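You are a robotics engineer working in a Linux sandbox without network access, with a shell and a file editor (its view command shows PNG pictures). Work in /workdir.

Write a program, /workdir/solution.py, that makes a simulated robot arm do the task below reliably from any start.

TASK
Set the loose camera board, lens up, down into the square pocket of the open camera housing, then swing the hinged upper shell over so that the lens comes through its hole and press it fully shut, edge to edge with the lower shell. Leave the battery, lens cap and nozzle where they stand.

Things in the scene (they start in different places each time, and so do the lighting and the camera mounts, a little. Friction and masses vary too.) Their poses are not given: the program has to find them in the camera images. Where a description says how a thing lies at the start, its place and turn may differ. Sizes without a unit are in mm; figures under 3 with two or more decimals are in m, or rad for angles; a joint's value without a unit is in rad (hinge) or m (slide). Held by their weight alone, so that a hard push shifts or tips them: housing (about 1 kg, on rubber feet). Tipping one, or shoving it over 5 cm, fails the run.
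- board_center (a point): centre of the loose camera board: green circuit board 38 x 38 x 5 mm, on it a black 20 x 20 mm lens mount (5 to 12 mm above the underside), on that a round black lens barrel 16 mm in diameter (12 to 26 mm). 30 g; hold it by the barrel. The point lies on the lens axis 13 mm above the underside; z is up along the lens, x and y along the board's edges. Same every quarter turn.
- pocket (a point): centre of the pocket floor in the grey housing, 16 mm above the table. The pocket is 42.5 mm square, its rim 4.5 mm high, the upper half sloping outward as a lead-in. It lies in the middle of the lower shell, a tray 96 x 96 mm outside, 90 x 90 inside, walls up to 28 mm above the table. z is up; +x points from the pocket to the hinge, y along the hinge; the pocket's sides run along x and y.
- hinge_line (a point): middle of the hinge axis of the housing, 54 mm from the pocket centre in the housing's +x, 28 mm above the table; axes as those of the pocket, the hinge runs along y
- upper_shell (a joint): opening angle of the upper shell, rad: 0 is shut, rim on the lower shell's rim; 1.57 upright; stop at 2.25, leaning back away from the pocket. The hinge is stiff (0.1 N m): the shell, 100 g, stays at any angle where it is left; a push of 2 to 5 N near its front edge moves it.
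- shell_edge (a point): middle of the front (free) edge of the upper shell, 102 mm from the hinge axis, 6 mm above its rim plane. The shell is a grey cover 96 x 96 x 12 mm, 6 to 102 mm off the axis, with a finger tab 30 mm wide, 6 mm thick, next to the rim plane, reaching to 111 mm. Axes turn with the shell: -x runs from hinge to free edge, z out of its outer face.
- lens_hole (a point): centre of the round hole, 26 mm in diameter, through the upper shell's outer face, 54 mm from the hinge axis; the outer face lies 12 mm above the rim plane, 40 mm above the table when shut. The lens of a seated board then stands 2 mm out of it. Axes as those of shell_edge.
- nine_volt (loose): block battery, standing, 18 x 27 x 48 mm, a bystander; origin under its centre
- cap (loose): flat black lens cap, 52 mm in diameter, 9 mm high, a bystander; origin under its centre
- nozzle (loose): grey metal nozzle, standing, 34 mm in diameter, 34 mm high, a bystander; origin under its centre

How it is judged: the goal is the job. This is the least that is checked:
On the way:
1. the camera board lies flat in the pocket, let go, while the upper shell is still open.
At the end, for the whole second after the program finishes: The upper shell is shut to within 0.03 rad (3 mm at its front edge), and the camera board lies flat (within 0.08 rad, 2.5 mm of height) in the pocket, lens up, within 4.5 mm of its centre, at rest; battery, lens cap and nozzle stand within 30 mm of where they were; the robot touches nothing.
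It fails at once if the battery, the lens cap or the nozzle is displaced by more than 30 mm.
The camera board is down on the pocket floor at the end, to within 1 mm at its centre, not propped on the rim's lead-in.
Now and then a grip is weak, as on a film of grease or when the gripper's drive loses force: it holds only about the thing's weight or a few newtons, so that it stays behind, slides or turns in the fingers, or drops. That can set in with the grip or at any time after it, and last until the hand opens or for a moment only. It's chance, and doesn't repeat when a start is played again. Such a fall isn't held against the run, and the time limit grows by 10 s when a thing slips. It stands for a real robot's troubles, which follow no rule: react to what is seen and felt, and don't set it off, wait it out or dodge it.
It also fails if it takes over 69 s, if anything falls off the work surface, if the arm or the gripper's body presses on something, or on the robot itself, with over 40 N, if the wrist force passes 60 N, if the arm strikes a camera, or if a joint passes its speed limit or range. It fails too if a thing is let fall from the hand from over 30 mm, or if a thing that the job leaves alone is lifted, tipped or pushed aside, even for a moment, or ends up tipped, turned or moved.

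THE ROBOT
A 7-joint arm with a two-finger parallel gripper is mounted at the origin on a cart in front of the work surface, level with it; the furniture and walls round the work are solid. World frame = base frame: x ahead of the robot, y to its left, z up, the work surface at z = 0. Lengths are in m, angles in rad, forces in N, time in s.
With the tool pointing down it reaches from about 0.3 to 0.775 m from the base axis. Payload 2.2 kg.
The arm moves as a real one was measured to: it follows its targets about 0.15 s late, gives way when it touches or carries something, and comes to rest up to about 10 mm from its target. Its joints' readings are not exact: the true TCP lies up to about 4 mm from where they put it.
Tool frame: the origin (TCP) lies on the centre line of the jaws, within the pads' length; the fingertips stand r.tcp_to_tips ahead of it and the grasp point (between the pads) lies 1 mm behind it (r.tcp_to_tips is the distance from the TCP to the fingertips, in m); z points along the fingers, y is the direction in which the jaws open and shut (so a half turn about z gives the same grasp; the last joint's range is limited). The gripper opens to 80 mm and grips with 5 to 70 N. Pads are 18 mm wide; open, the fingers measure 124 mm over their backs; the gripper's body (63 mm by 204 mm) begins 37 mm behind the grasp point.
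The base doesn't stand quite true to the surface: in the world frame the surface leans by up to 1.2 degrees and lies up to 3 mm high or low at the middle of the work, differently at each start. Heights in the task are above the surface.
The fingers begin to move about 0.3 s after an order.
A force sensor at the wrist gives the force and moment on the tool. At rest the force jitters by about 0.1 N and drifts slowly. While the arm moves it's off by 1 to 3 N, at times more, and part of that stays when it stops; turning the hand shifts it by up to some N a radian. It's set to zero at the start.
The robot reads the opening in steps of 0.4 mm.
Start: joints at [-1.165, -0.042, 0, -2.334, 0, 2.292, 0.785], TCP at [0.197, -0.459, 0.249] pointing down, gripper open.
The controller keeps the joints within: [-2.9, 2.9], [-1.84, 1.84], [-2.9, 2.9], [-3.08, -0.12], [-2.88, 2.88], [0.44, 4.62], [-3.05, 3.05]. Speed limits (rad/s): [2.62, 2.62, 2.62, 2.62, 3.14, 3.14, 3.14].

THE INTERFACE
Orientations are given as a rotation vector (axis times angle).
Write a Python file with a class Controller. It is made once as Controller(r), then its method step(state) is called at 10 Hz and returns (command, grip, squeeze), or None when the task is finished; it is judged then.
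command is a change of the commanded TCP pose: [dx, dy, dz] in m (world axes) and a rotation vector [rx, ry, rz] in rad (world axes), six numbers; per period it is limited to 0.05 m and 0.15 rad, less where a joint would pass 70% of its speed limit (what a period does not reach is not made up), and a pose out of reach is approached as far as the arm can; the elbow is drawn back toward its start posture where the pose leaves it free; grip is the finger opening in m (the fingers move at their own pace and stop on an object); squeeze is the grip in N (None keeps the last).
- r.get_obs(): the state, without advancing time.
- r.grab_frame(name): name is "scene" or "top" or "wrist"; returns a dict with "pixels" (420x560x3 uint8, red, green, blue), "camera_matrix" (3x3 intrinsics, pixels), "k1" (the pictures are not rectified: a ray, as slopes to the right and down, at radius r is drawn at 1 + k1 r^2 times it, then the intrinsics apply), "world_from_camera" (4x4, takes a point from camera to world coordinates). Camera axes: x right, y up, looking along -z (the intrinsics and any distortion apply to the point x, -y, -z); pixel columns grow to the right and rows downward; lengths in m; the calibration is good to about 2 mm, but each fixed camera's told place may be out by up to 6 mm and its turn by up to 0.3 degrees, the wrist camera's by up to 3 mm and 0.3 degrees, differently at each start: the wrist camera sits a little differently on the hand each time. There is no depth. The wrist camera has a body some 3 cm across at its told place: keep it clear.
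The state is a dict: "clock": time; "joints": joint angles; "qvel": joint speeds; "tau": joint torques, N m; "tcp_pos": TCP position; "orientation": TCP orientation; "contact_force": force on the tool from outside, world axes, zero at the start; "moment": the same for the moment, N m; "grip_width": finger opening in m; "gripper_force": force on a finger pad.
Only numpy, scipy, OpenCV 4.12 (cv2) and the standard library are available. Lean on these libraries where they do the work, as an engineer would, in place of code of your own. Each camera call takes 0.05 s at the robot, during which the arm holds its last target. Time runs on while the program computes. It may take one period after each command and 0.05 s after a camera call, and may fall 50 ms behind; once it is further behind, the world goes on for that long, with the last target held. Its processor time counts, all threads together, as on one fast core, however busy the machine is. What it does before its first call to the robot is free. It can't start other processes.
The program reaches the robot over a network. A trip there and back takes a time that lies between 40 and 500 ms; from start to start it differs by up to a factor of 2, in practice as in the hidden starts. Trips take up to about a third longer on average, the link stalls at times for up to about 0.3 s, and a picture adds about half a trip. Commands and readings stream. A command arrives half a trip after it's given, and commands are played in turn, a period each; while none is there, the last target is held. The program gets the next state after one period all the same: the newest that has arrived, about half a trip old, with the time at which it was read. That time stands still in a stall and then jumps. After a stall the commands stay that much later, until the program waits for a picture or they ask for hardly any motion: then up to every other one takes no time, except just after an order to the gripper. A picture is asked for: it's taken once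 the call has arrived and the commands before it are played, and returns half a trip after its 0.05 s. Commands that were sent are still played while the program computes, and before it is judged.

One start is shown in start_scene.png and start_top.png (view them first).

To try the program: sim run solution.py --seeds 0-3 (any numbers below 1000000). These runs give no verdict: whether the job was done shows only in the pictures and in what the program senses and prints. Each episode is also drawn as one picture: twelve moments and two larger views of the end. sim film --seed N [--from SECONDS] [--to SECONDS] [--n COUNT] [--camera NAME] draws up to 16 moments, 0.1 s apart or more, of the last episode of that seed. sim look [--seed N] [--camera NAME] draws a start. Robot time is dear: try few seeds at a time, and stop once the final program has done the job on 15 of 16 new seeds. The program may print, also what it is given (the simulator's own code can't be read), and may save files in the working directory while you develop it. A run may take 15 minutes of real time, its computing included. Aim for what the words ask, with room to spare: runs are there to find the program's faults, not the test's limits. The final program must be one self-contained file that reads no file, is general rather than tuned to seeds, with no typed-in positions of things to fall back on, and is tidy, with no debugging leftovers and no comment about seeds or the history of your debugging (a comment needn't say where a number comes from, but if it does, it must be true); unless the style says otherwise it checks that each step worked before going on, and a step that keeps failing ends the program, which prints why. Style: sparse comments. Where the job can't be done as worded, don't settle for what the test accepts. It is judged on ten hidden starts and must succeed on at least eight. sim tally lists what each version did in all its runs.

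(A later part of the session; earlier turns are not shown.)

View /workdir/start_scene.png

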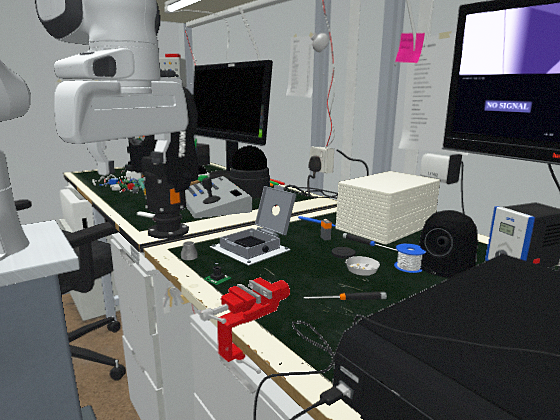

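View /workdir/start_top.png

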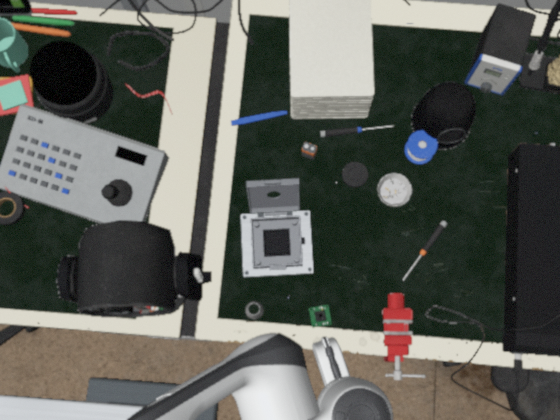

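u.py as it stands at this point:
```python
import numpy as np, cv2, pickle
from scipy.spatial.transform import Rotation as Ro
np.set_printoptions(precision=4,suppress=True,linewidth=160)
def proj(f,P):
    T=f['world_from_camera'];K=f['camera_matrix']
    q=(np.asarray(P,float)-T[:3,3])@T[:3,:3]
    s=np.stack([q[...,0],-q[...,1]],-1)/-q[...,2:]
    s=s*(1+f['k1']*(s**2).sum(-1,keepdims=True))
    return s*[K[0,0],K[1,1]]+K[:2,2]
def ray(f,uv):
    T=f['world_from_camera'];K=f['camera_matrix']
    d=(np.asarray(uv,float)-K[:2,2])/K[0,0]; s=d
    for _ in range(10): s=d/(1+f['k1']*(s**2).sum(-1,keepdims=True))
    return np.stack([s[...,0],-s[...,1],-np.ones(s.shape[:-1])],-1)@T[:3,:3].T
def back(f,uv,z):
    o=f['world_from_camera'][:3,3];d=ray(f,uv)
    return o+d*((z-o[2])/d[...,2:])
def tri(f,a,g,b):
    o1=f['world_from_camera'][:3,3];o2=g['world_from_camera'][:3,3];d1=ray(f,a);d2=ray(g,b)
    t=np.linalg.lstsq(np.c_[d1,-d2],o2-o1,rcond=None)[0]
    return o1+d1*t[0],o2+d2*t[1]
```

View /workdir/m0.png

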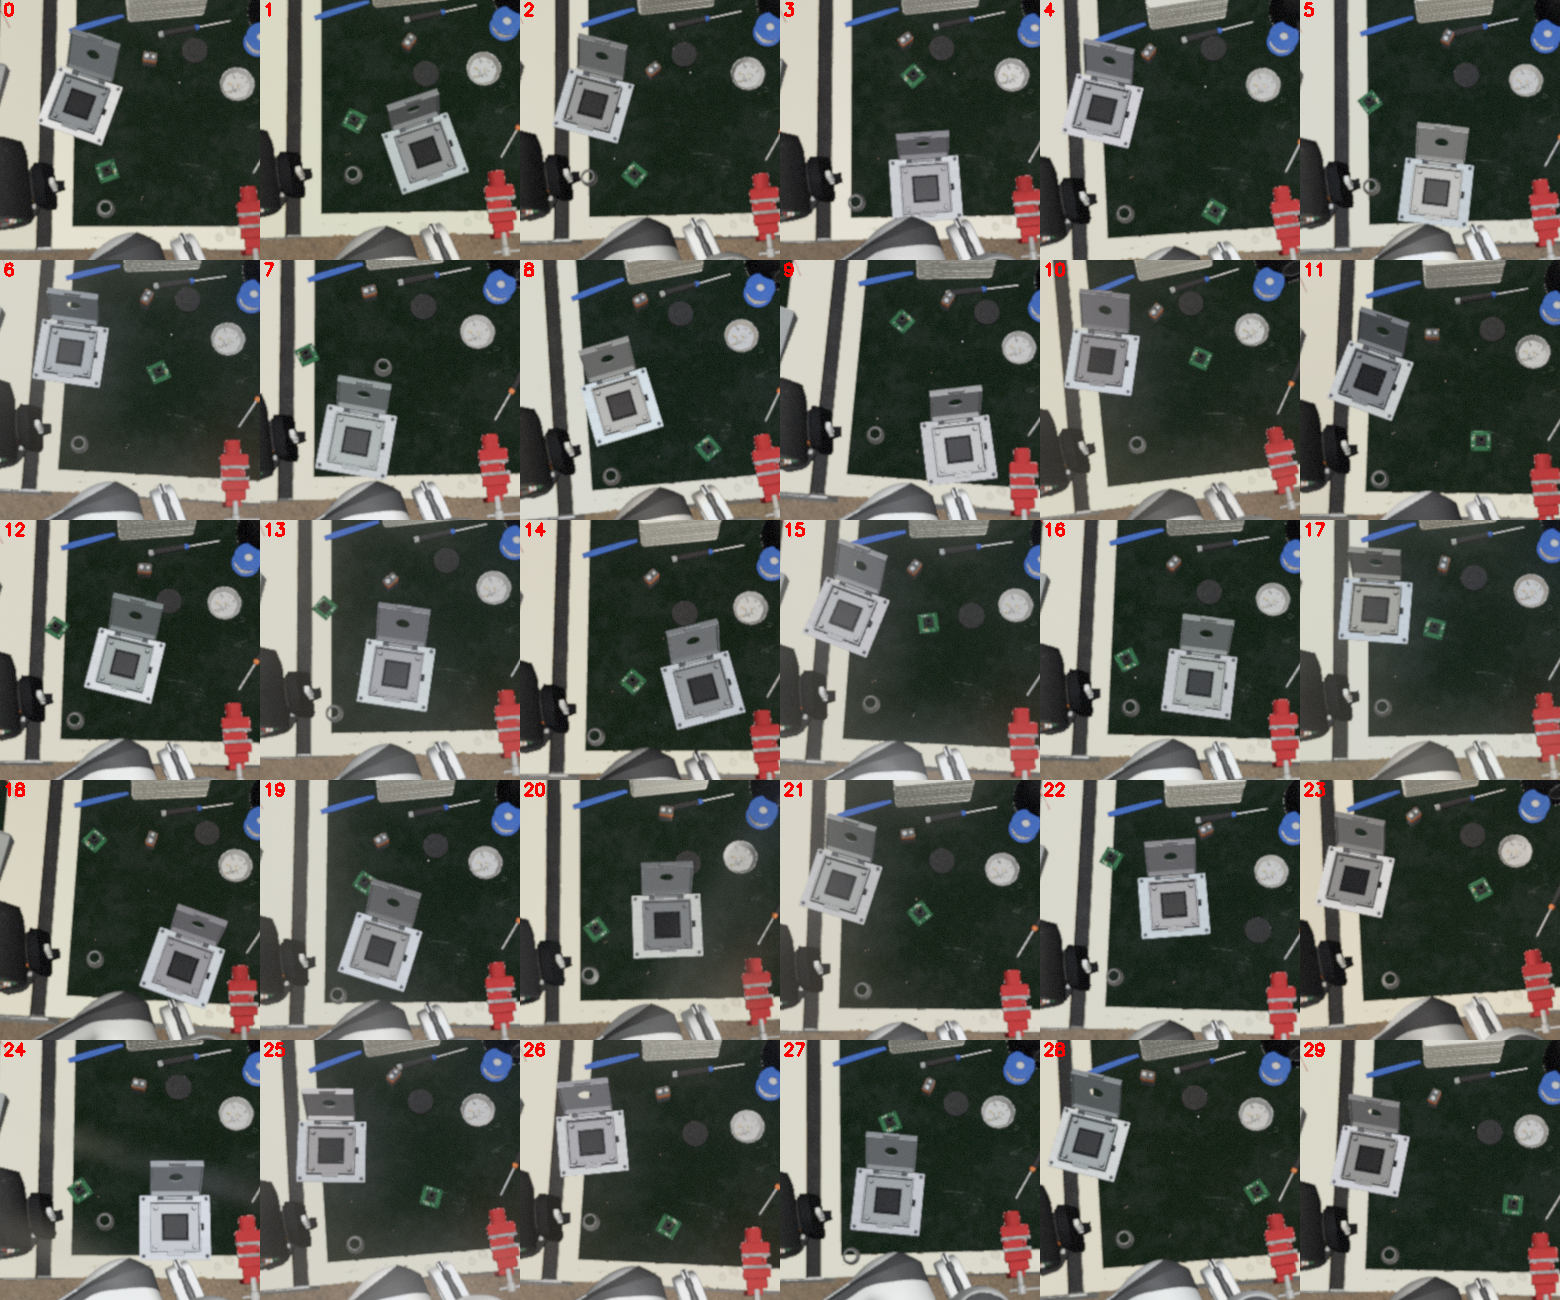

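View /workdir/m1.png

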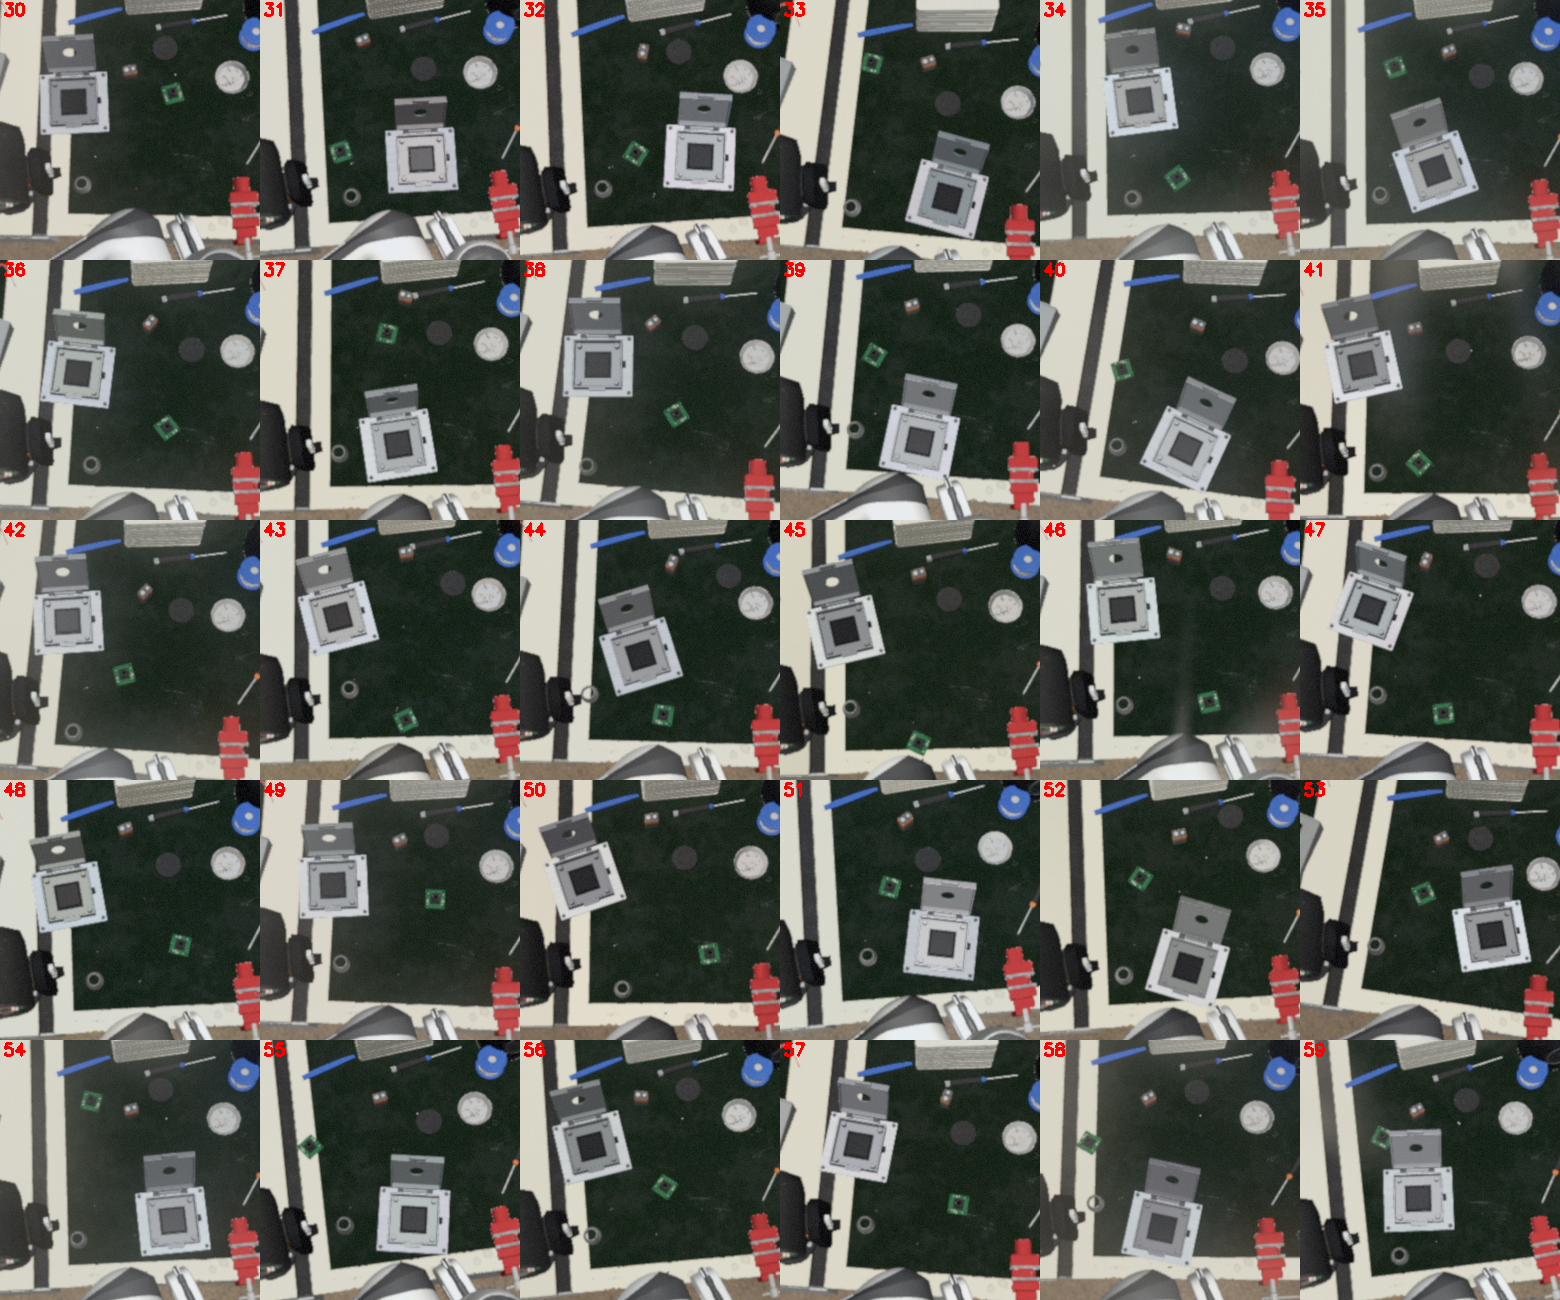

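```bash
cd /workdir; for s in 1 7 8 12; do p=$(sim look --seed $s --camera scene | awk '{print $2}'); mv $p looks/scene_$s.png; done; python3 -c "
from u import *
D=pickle.load(open('d/p0_0.pkl','rb'));t=D['top'];s=D['scene']
c=lambda *a:(np.array(a)-1)/3
for n,a,b in [('text',(637,850),(545,440)),('lever',(583,920),(440,662)),('dot',(583,920),(480,555)),('stack',(865,297),(1027,543)),('stack2',(1108,275),(1178,567)),('vise',(1280,940),(822,860)),('lidcorner',(841,432),(925,565)),('plug',(672,857),(562,700))]:
  print(n,tri(t,c(*a),s,c(*b)))
g=np.mgrid[.12:-.12:-.0003,.12:-.12:-.0003]
p=back(t,c(720,612),.016);print(p)
a=-.35;P=np.stack([p[0]+g[0]*np.cos(a)-g[1]*np.sin(a),p[1]+g[0]*np.sin(a)+g[1]*np.cos(a),0*g[0]+.016],-1)
uv=proj(t,P).astype('f4');o=cv2.remap(t['pixels'][...,::-1],uv,None,cv2.INTER_CUBIC)
I=[cv2.resize(cv2.imread(f'looks/scene_{i}.png')[70:270,90:290],None,fx=2,fy=2,interpolation=cv2.INTER_CUBIC) for i in (1,7,8,12)]
m=np.vstack([np.hstack(I[:2]),np.hstack(I[2:])]);m=(255*(m/255.)**.6).astype('u1')
cv2.imwrite('m.png',np.hstack([o[:800,:800],m]))
"
```

View /workdir/m.png

```text
text (array([ 0.3822, -0.2174,  0.2387]), array([ 0.3804, -0.2166,  0.2386]))
lever (array([ 0.359 , -0.1649,  0.075 ]), array([ 0.3069, -0.1495,  0.0729]))
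dot (array([ 0.3522, -0.1769,  0.1549]), array([ 0.3391, -0.1724,  0.1545]))
stack (array([ 0.7388, -0.3386,  0.1293]), array([ 0.742 , -0.3416,  0.1305]))
stack2 (array([ 0.7519, -0.4898,  0.1292]), array([ 0.7506, -0.4883,  0.1285]))
vise (array([ 0.3467, -0.592 ,  0.0518]), array([ 0.3472, -0.5923,  0.0519]))
lidcorner (array([ 0.6532, -0.3235,  0.1235]), array([ 0.6491, -0.3203,  0.1223]))
plug (array([ 0.4008, -0.2148,  0.0417]), array([ 0.3793, -0.2064,  0.0402]))
[ 0.5647 -0.2408  0.016 ]
```

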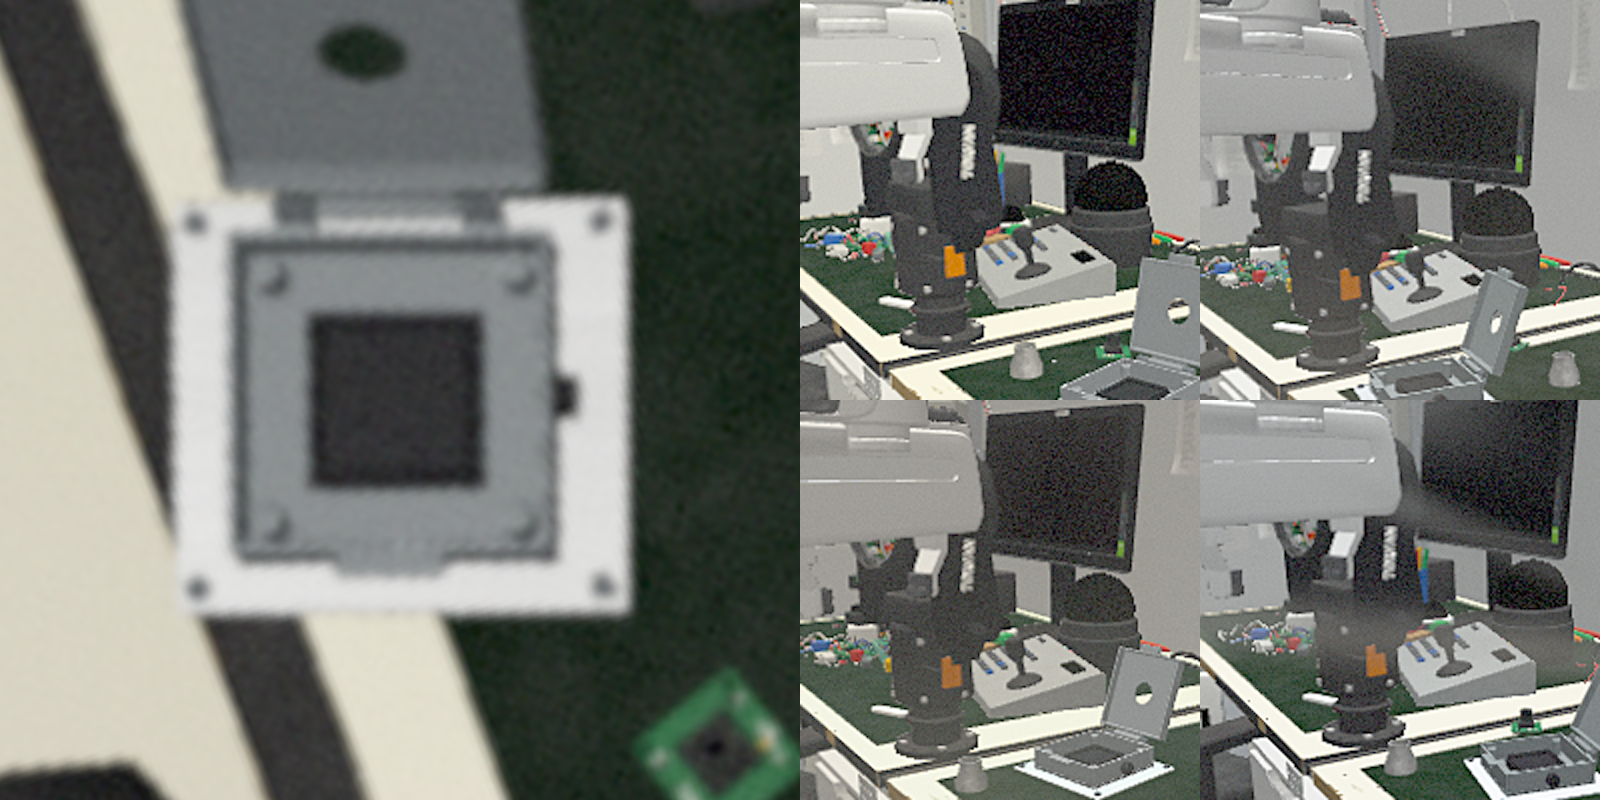

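```bash
cd /workdir; cat > pbase.py <<'E'
import numpy as np, pickle, time, os
from scipy.spatial.transform import Rotation as Ro
np.set_printoptions(precision=4,suppress=True,linewidth=160)
def down(yaw,pitch=0,roll=0): return Ro.from_euler('z',yaw)*Ro.from_euler('x',np.pi)*Ro.from_euler('YX',[pitch,roll])
class Controller:
    def __init__(s,r):
        s.r=r; s.g=None; s.log=[]; s.F=[]
    def step(s,st):
        s.st=st
        if s.g is None:
            s.p=st['tcp_pos'].copy(); s.R=Ro.from_rotvec(st['orientation']); s.grip=.08; s.sq=20
            x=s.R.apply([1,0,0]); s.a=np.array([np.arctan2(x[1],x[0]),0,0]); s.g=s.main()
        p,R=s.p.copy(),s.R
        try: next(s.g)
        except StopIteration:
            pickle.dump((s.log,s.F),open('/workdir/d/%s.pkl'%NAME,'wb')); return None
        s.log.append((st,s.p.copy(),s.R.as_rotvec()))
        return np.r_[s.p-p,(s.R*R.inv()).as_rotvec()],s.grip,s.sq
    def move(s,p,a,v=.25,w=1.2,wait=8):
        p0,a0=s.p.copy(),s.a.copy();p=np.array(p);a=np.array(a)
        n=int(max(np.linalg.norm(p-p0)/v,np.linalg.norm(a-a0)/w)*15)+2
        for i in range(1,n+1):
            u=i/n;u=u*u*(3-2*u); s.p=p0+u*(p-p0); s.a=a0+u*(a-a0); s.R=down(*s.a); yield
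        for i in range(wait): yield
        print(round(s.st['clock'],1),s.p,'err',1e3*(s.st['tcp_pos']-s.p),(Ro.from_rotvec(s.st['orientation'])*s.R.inv()).as_rotvec(),s.st['joints'],s.st['contact_force'])
    def snap(s,*n):
        s.F.append({k:s.r.grab_frame(k) for k in n}|{'st':s.r.get_obs()})
E
(cat pbase.py; cat <<'E'
    def main(s):
        s.snap('top','scene','wrist')
        yield from s.move([.25,-.46,.48],[-1.165,0,0])
        yield from s.move([.38,-.42,.48],[-1.57,-.5,0]); s.snap('top','scene','wrist')
        yield from s.move([.38,-.46,.25],[-1.57,-.8,0]); s.snap('top','scene','wrist')
        yield from s.move([.38,-.42,.48],[-1.57,0,0])
        yield from s.move([.42,-.2,.52],[-.8,0,0]); s.snap('top','scene','wrist')
        yield from s.move([.5,-.12,.5],[0,-.1,0]); s.snap('top','scene','wrist')
        yield from s.move([.45,-.42,.48],[0,0,0])
        yield from s.move([.45,-.43,.17],[0.3,0,0]); s.snap('top','scene','wrist')
        yield from s.move([.45,-.43,.17],[-1.4,0,0]); s.snap('top','scene','wrist')
        yield from s.move([.45,-.43,.17],[-2.8,0,0]); s.snap('top','scene','wrist')
        yield from s.move([.42,-.44,.12],[-2.8,0,0]); s.snap('top','scene','wrist')
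        yield from s.move([.42,-.44,.07],[-2.8,0,0]); s.snap('top','scene','wrist')
        for d in ([2,0,0],[2,0,0],[2,0,0],[-2,0,0],[-2,0,0],[-2,0,0],[0,2,0],[0,2,0],[0,-2,0],[0,-2,0],[0,0,2],[0,0,2],[0,0,-2],[0,0,-2]):
            yield from s.move(s.p+np.array(d)*1e-3,s.a,wait=6)
NAME='p1'
E
) > probe1.py; sim run probe1.py --seeds 1; python3 -c "
from u import *
L,F=pickle.load(open('d/p1.pkl','rb'))
g=lambda m:(255*(m[...,::-1]/255.)**.6).astype('u1')
I=[g(F[i]['wrist']['pixels']) for i in (1,2,3,4)]+[g(F[i]['scene']['pixels']) for i in (1,3,8)]+[g(F[i]['top']['pixels']) for i in (0,8)]
cv2.imwrite('m.png',np.vstack([np.hstack(I[i*3:i*3+3]) for i in range(3)]))
I=[cv2.resize(F[i]['wrist']['pixels'][...,::-1],None,fx=1.5,fy=1.5) for i in (5,6,7,9)]
cv2.imwrite('m1.png',np.vstack([np.hstack(I[i*2:i*2+2]) for i in range(2)]))
"
```

View /workdir/m.png

View /workdir/m1.png

```text
seed 1: ran (46.63 s)
  peaks (forces smoothed over 0.04 s; joint_speed as a share of its limit): {'wrist_N': 1.77, 'joint_speed': 0.34}
  printed:
    3.0 [ 0.25 -0.46  0.48] err [-1.8447 -0.3469 -2.2002] [-0.0202 -0.0046  0.0127] [-1.1173 -0.1353  0.0398 -1.8413 -0.      1.7261  0.8599] [ 0.119  -0.1462  0.1663]
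    4.8 [ 0.38 -0.42  0.48] err [-2.2432 -0.818  -2.8378] [-0.029   0.0027  0.0078] [-1.0217  0.3165  0.0891 -1.2392  0.2616  1.1768  1.4712] [-0.382  -0.3651 -1.0016]
    7.9 [ 0.38 -0.46  0.25] err [-2.9516  2.8048  0.6889] [-0.0139  0.0255  0.0018] [-1.1212  0.68    0.1402 -1.2978  0.3118  1.2933  1.3629] [-0.8068 -0.7452 -1.334 ]
    11.0 [ 0.38 -0.42  0.48] err [ 1.0692  1.1551 -1.5729] [0.0311 0.0043 0.0105] [-0.9783  0.036   0.1426 -1.6295  0.0125  1.6391  1.5081] [-0.5627 -0.2748 -0.2035]
    13.3 [ 0.42 -0.2   0.52] err [ 3.7705 -3.7916 -1.3206] [-0.0126  0.0025 -0.0134] [-0.6384 -0.2747  0.1644 -1.8734  0.0321  1.6058  1.1178] [0.4806 0.8364 0.3191]
    16.0 [ 0.5  -0.12  0.5 ] err [-0.1167  1.0166 -2.407 ] [ 0.0076 -0.0234 -0.0191] [-0.3803 -0.09    0.1417 -1.7185  0.0035  1.553   0.5643] [ 0.6117  1.4459 -0.2446]
    19.5 [ 0.45 -0.42  0.48] err [-3.4657  1.7483 -1.5479] [-0.0125  0.0107 -0.0128] [-0.6349  0.1735 -0.1266 -1.4583  0.0054  1.6312  0.0382] [0.5198 1.741  0.1725]
    22.3 [ 0.45 -0.43  0.17] err [-2.4404  1.7452  0.6401] [ 0.0044  0.0207 -0.0131] [-0.7259  0.4092 -0.0374 -1.9279  0.0054  2.3187 -0.2656] [0.5798 2.1923 0.1653]
    26.1 [ 0.45 -0.43  0.17] err [-2.2263  2.2013  2.1319] [0.0067 0.014  0.0132] [-0.6073  0.4098 -0.1644 -1.9305  0.0825  2.3189  1.3568] [ 0.3123 -0.0615  0.166 ]
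    29.5 [ 0.45 -0.43  0.17] err [-1.8118  2.659   1.6087] [0.009  0.0117 0.0117] [-0.5807  0.4126 -0.1924 -1.9305  0.1026  2.3189  2.7453] [-2.1331  0.509   0.0006]
    31.4 [ 0.42 -0.44  0.12] err [-1.3043  2.9924 -2.6065] [ 0.0189  0.0147 -0.0119] [-0.6859  0.4737 -0.1249 -1.9909  0.092   2.4354  2.7287] [-2.1691  0.3195  0.3497]
    33.3 [ 0.42 -0.44  0.07] err [-1.5856  2.957  -0.8287] [ 0.0133  0.0104 -0.0014] [-0.7305  0.5672 -0.0767 -1.9876  0.0756  2.5353  2.7287] [-2.3714  0.4547  0.3599]
    34.8 [ 0.422 -0.44   0.07 ] err [-2.1951  3.407  -0.5716] [0.0136 0.0091 0.0057] [-0.7442  0.5672 -0.061  -1.9859  0.0627  2.5353  2.7319] [-1.9946  0.589   0.1121]
    35.6 [ 0.424 -0.44   0.07 ] err [-2.3401  3.6069  0.1787] [0.0122 0.0077 0.0058] [-0.7527  0.5672 -0.0502 -1.9833  0.0526  2.5353  2.7409] [-2.2234  0.2888  0.1494]
    36.4 [ 0.426 -0.44   0.07 ] err [-2.5546  3.8411  0.9296] [0.0107 0.0063 0.0058] [-0.7578  0.5672 -0.0427 -1.981   0.0456  2.5353  2.748 ] [-2.3214  0.407   0.1041]
    37.2 [ 0.424 -0.44   0.07 ] err [-1.5245  2.9486  0.8593] [0.0109 0.0063 0.0055] [-0.765   0.5672 -0.0377 -1.981   0.041   2.5353  2.7491] [-1.9559  0.3615  0.1439]
    38.0 [ 0.422 -0.44   0.07 ] err [-0.5618  1.9542  0.8386] [0.0109 0.0064 0.0051] [-0.7709  0.5672 -0.0342 -1.981   0.0374  2.5353  2.7495] [-1.9246  0.3276  0.0218]
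    38.8 [ 0.42 -0.44  0.07] err [0.0278 1.3015 0.4352] [0.0116 0.0073 0.0045] [-0.7759  0.5672 -0.0316 -1.982   0.0347  2.5353  2.7495] [-1.9852  0.2046  0.2626]
    39.6 [ 0.42  -0.438  0.07 ] err [ 0.2449  1.0581 -0.4316] [0.0137 0.0085 0.0056] [-0.7768  0.5672 -0.0285 -1.9842  0.0327  2.5353  2.7518] [-2.0928  0.4244  0.1902]
    40.4 [ 0.42  -0.436  0.07 ] err [ 0.4907  0.7698 -1.2424] [0.0154 0.0099 0.0055] [-0.7768  0.5672 -0.0262 -1.9864  0.031   2.5353  2.7552] [-2.2352  0.0695  0.4483]
    41.2 [ 0.42  -0.438  0.07 ] err [-0.5493  1.7779 -1.2489] [0.015  0.0103 0.004 ] [-0.7795  0.5672 -0.0259 -1.9864  0.0297  2.5353  2.7554] [-2.1269  0.2165  0.2068]
    42.0 [ 0.42 -0.44  0.07] err [-1.487   2.8674 -1.2396] [0.0148 0.0106 0.0027] [-0.782   0.5672 -0.0255 -1.9864  0.0286  2.5353  2.7554] [-2.1159  0.3667  0.3511]
    42.8 [ 0.42  -0.44   0.072] err [-1.0359  2.3699 -2.7371] [0.0137 0.0098 0.0031] [-0.7821  0.5672 -0.0253 -1.985   0.0281  2.5353  2.7554] [-2.0007  0.2868  0.0231]
    43.6 [ 0.42  -0.44   0.074] err [-0.3259  1.6222 -3.8272] [0.0121 0.0082 0.0034] [-0.7827  0.5669 -0.0248 -1.9831  0.0277  2.5353  2.7554] [-2.2772  0.5322  0.2572]
    44.4 [ 0.42  -0.44   0.072] err [-0.3318  1.6166 -1.8404] [0.0121 0.0081 0.0036] [-0.7832  0.5669 -0.0243 -1.983   0.0274  2.5353  2.7554] [-2.122   0.2129 -0.0068]
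    45.2 [ 0.42 -0.44  0.07] err [-0.3329  1.6308  0.1468] [0.0122 0.0081 0.0037] [-0.7836  0.5669 -0.0239 -1.9831  0.0271  2.5353  2.7554] [-2.1958  0.367   0.2443]
seed 1 drawn, picture: /workdir/pics/film_2_1.png
1 run
```

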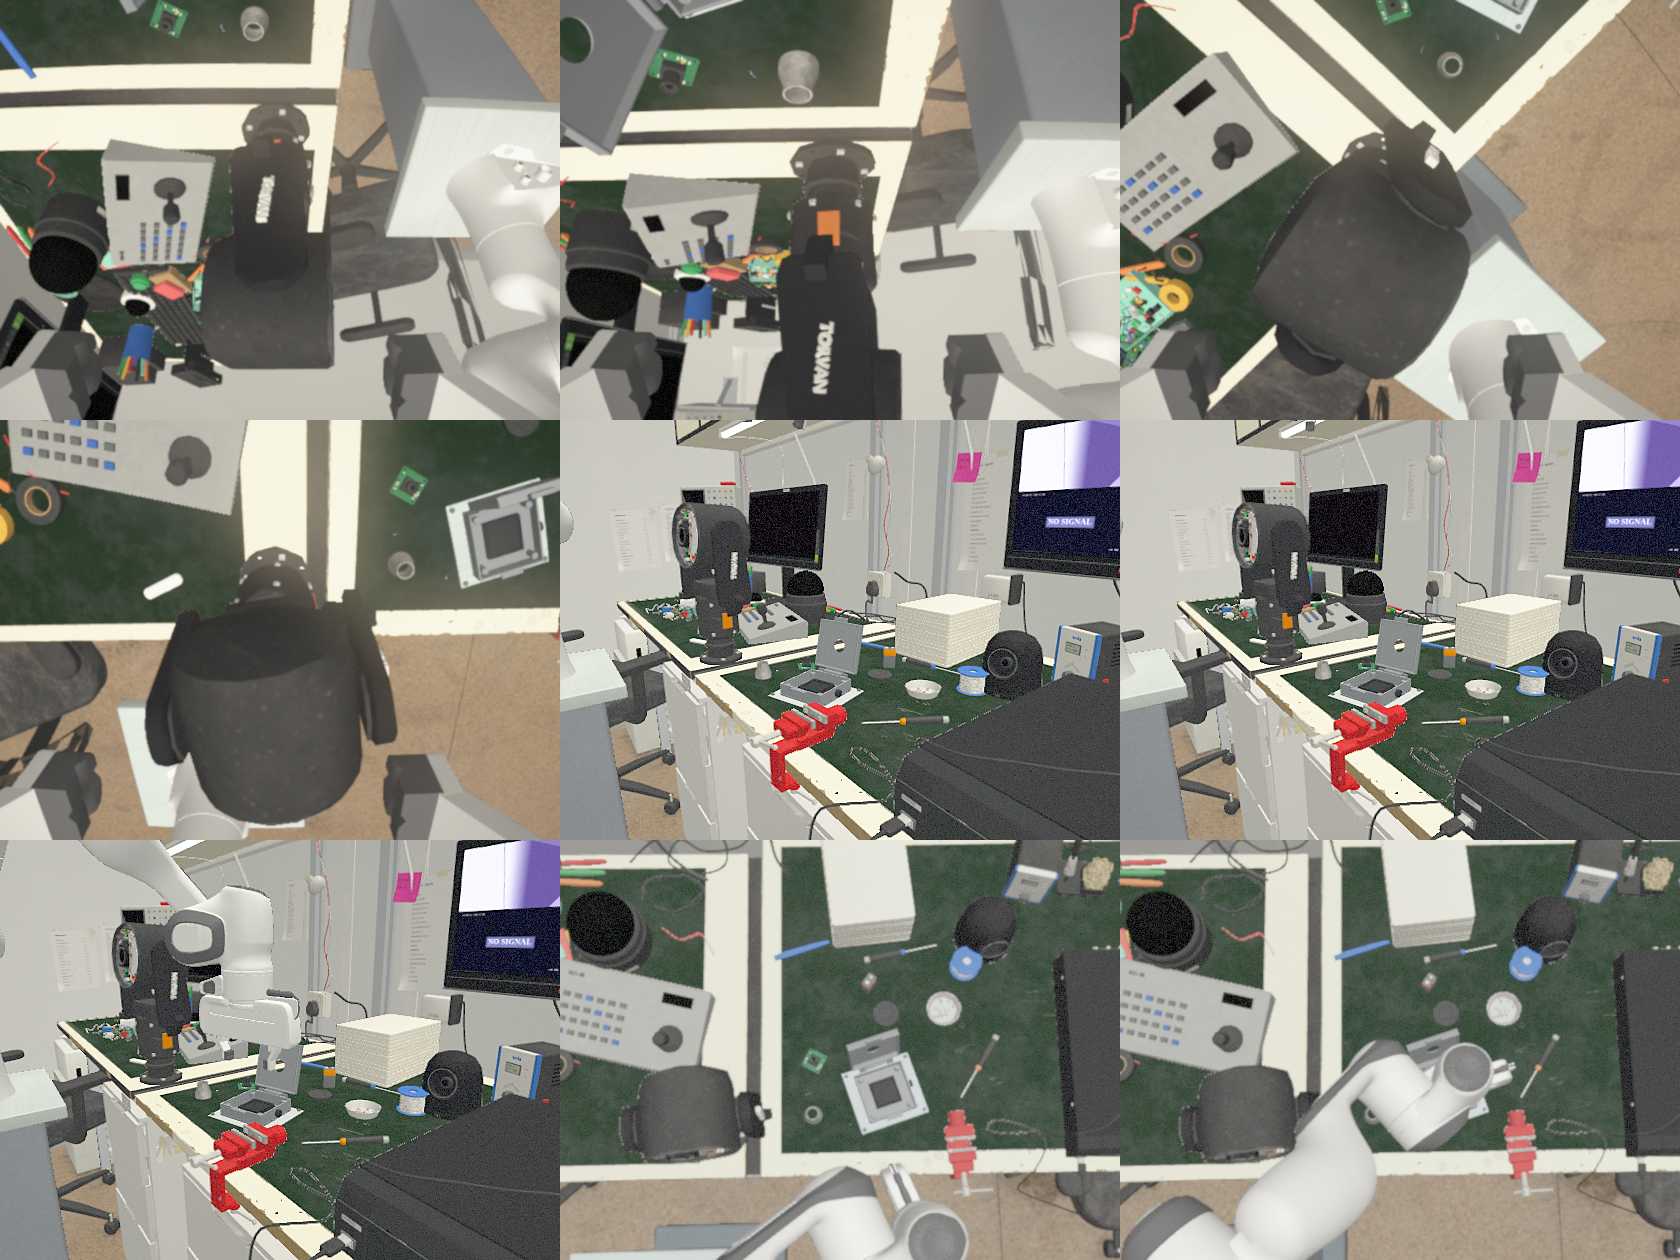

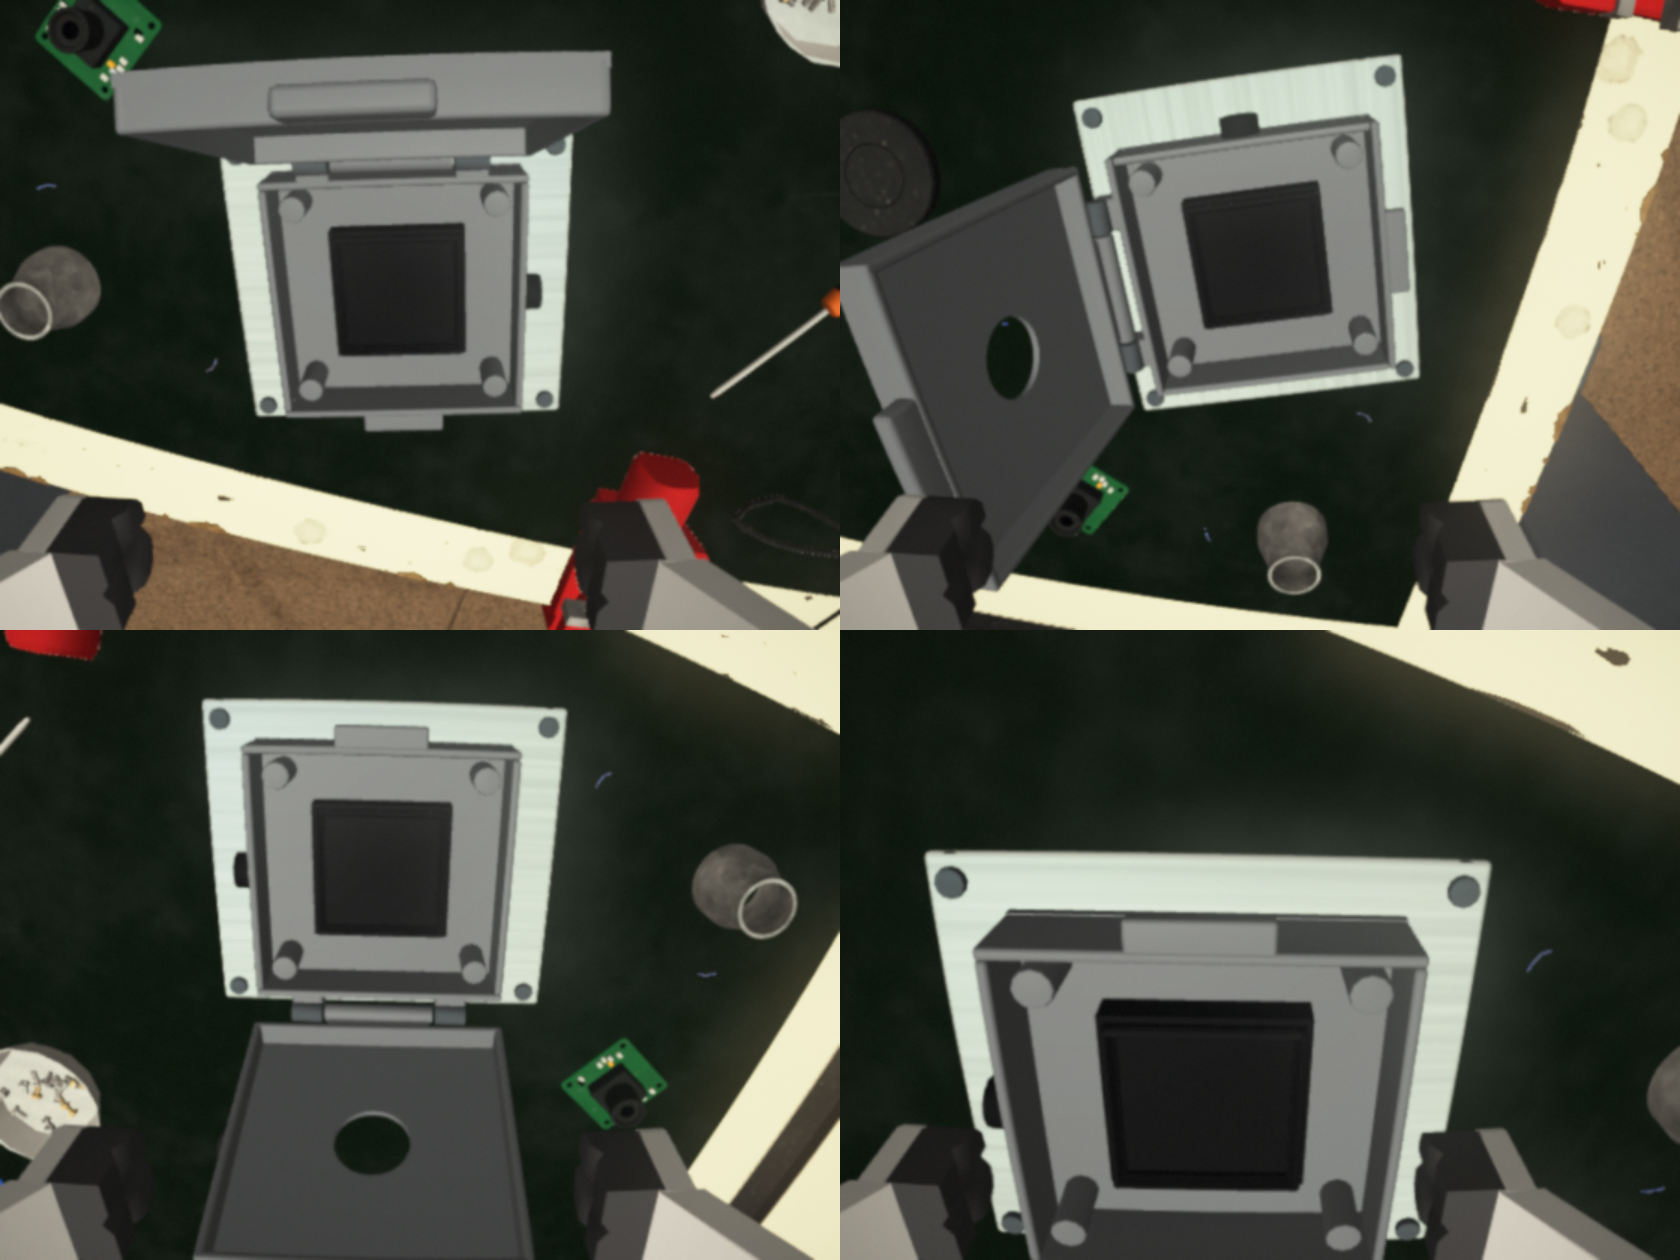

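```bash
cd /workdir; cat > kin.py <<'E'
from u import *
DH=[(0,.333,0),(0,0,-np.pi/2),(0,.316,np.pi/2),(.0825,0,np.pi/2),(-.0825,.384,-np.pi/2),(0,0,np.pi/2),(.088,0,np.pi/2)]
Q0=np.array([-1.165,-.042,0,-2.334,0,2.292,.785])
def fk(q):
    T=np.eye(4);O=[]
    for (a,d,al),t in zip(DH+[(0,.2104,0)],list(q)+[-np.pi/4]):
        c,s,ca,sa=np.cos(t),np.sin(t),np.cos(al),np.sin(al)
        T=T@np.array([[c,-s,0,a],[s*ca,c*ca,-sa,-d*sa],[s*sa,c*sa,ca,d*ca],[0,0,0,1]]);O.append(T)
    return np.array(O)
def down(yaw,pitch=0,roll=0): return (Ro.from_euler('z',yaw)*Ro.from_euler('x',np.pi)*Ro.from_euler('YX',[pitch,roll])).as_matrix()
def ik(p,yaw,pitch):
    R=down(yaw,pitch);az=np.arctan2(p[1],p[0]);q=np.array([az,.5,0,-2,0,2.5,az+.785-yaw]);I=[0,1,3,4,5,6]
    for i in range(15):
        O=fk(q);e=np.r_[p-O[7,:3,3],cv2.Rodrigues(R@O[7,:3,:3].T)[0].ravel()]
        if np.linalg.norm(e)<1e-3: return q
        J=np.c_[np.cross(O[:7,:3,2],O[7,:3,3]-O[:7,:3,3]),O[:7,:3,2]].T[:,I]
        q[I]+=np.clip(np.linalg.solve(J.T@J+1e-4*np.eye(6),J.T@e),-.5,.5)
S=[(4,0,.055,0,.055),(4,0,.075,0,.055),(4,0,0,-.22,.06),(4,0,.05,-.18,.045),(4,0,.08,-.14,.03),(4,0,.085,-.11,.03),(4,0,.09,-.08,.03),(4,0,.095,-.05,.03),(5,0,0,0,.05),(5,.088,.03,0,.048),(5,.088,-.01,0,.048),(6,0,0,.07,.045),(3,-.08,.095,0,.06),(3,0,0,.04,.06),(2,.08,.05,0,.06)]
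def cyl(P,c,ax,r,h):
    d=P-c;a=np.abs(d[:,ax])-h;b=np.linalg.norm(np.delete(d,ax,1),axis=1)-r
    return np.hypot(np.maximum(a,0),np.maximum(b,0))+np.minimum(np.maximum(a,b),0)
CY=[([.375,-.105,.275],0,.08,.065),([.378,-.105,.28],1,.04,.108),([.378,-.105,.2],1,.04,.112),([.378,-.105,.1],2,.052,.1)]
def clr(q):
    O=fk(q);P=np.array([O[s[0]]@[*s[1:4],1] for s in S])[:,:3];r=np.array(S)[:,4]
    return min((cyl(P,*c)-r).min() for c in CY)
E
cat > a1.py <<'E'
from kin import *
L,F=pickle.load(open('d/p1.pkl','rb'))
print(fk(L[200][0]['joints'])[7][:3,3]-L[200][0]['tcp_pos'])
I=[]
for f in [F[i]['wrist'] for i in (1,2,3,4)]+[F[1]['scene'],F[8]['top']]:
    m=(255*(f['pixels'][...,::-1]/255.)**.6).astype('u1').copy()
    for c,ax,r,h in CY:
        t=np.linspace(0,6.3,40)
        for s in(-h,h):
            P=np.insert(np.c_[r*np.cos(t),r*np.sin(t)],ax,s,1)+c
            cv2.polylines(m,[proj(f,P).astype('i4')],0,(0,255,255))
    I.append(m)
O=fk(F[8]['st']['joints'])
for s in S:
    p=(O[s[0]]@[*s[1:4],1])[:3];cv2.circle(m,tuple(proj(f,p).astype(int)),int(s[4]*714/(1.39-p[2])),(0,0,255))
cv2.imwrite('m.png',np.vstack([np.hstack(I[:3]),np.hstack(I[3:])]))
for nm,z in(('board',.022),('pocket',.038)):
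  print(nm,'y',np.arange(-.2,-.47,-.04))
  for x in np.arange(.64,.33,-.04):
    print('%.2f'%x,[int(1e3*clr(ik(np.array([x,y,z]),0,0))) for y in np.arange(-.2,-.47,-.04)])
E
python3 a1.py
```

View /workdir/m.png

```text
[ 0.     -0.      0.0008]
board y [-0.2  -0.24 -0.28 -0.32 -0.36 -0.4  -0.44]
0.64 [-9, -9, -5, 3, 16, 2, -25]
0.60 [-14, -15, -10, 1, 16, 28, 22]
0.56 [-21, -22, -17, -6, 13, 24, 35]
0.52 [-52, -36, -31, -22, 4, 22, 37]
0.48 [-75, -69, -53, -31, -9, 8, 35]
0.44 [-91, -84, -67, -48, -29, 3, 35]
0.40 [-90, -85, -70, -63, -28, 5, 38]
0.36 [-63, -73, -60, -48, -27, 9, 43]
pocket y [-0.2  -0.24 -0.28 -0.32 -0.36 -0.4  -0.44]
0.64 [-1, -2, 1, 10, 22, 12, -15]
0.60 [0, -2, 1, 11, 25, 36, 31]
0.56 [-14, -15, -10, 1, 19, 34, 42]
0.52 [-52, -38, -32, -14, 10, 28, 45]
0.48 [-75, -69, -53, -29, -3, 14, 40]
0.44 [-106, -96, -67, -47, -26, 6, 37]
0.40 [-99, -98, -67, -61, -27, 6, 40]
0.36 [-63, -73, -67, -47, -24, 10, 45]
```

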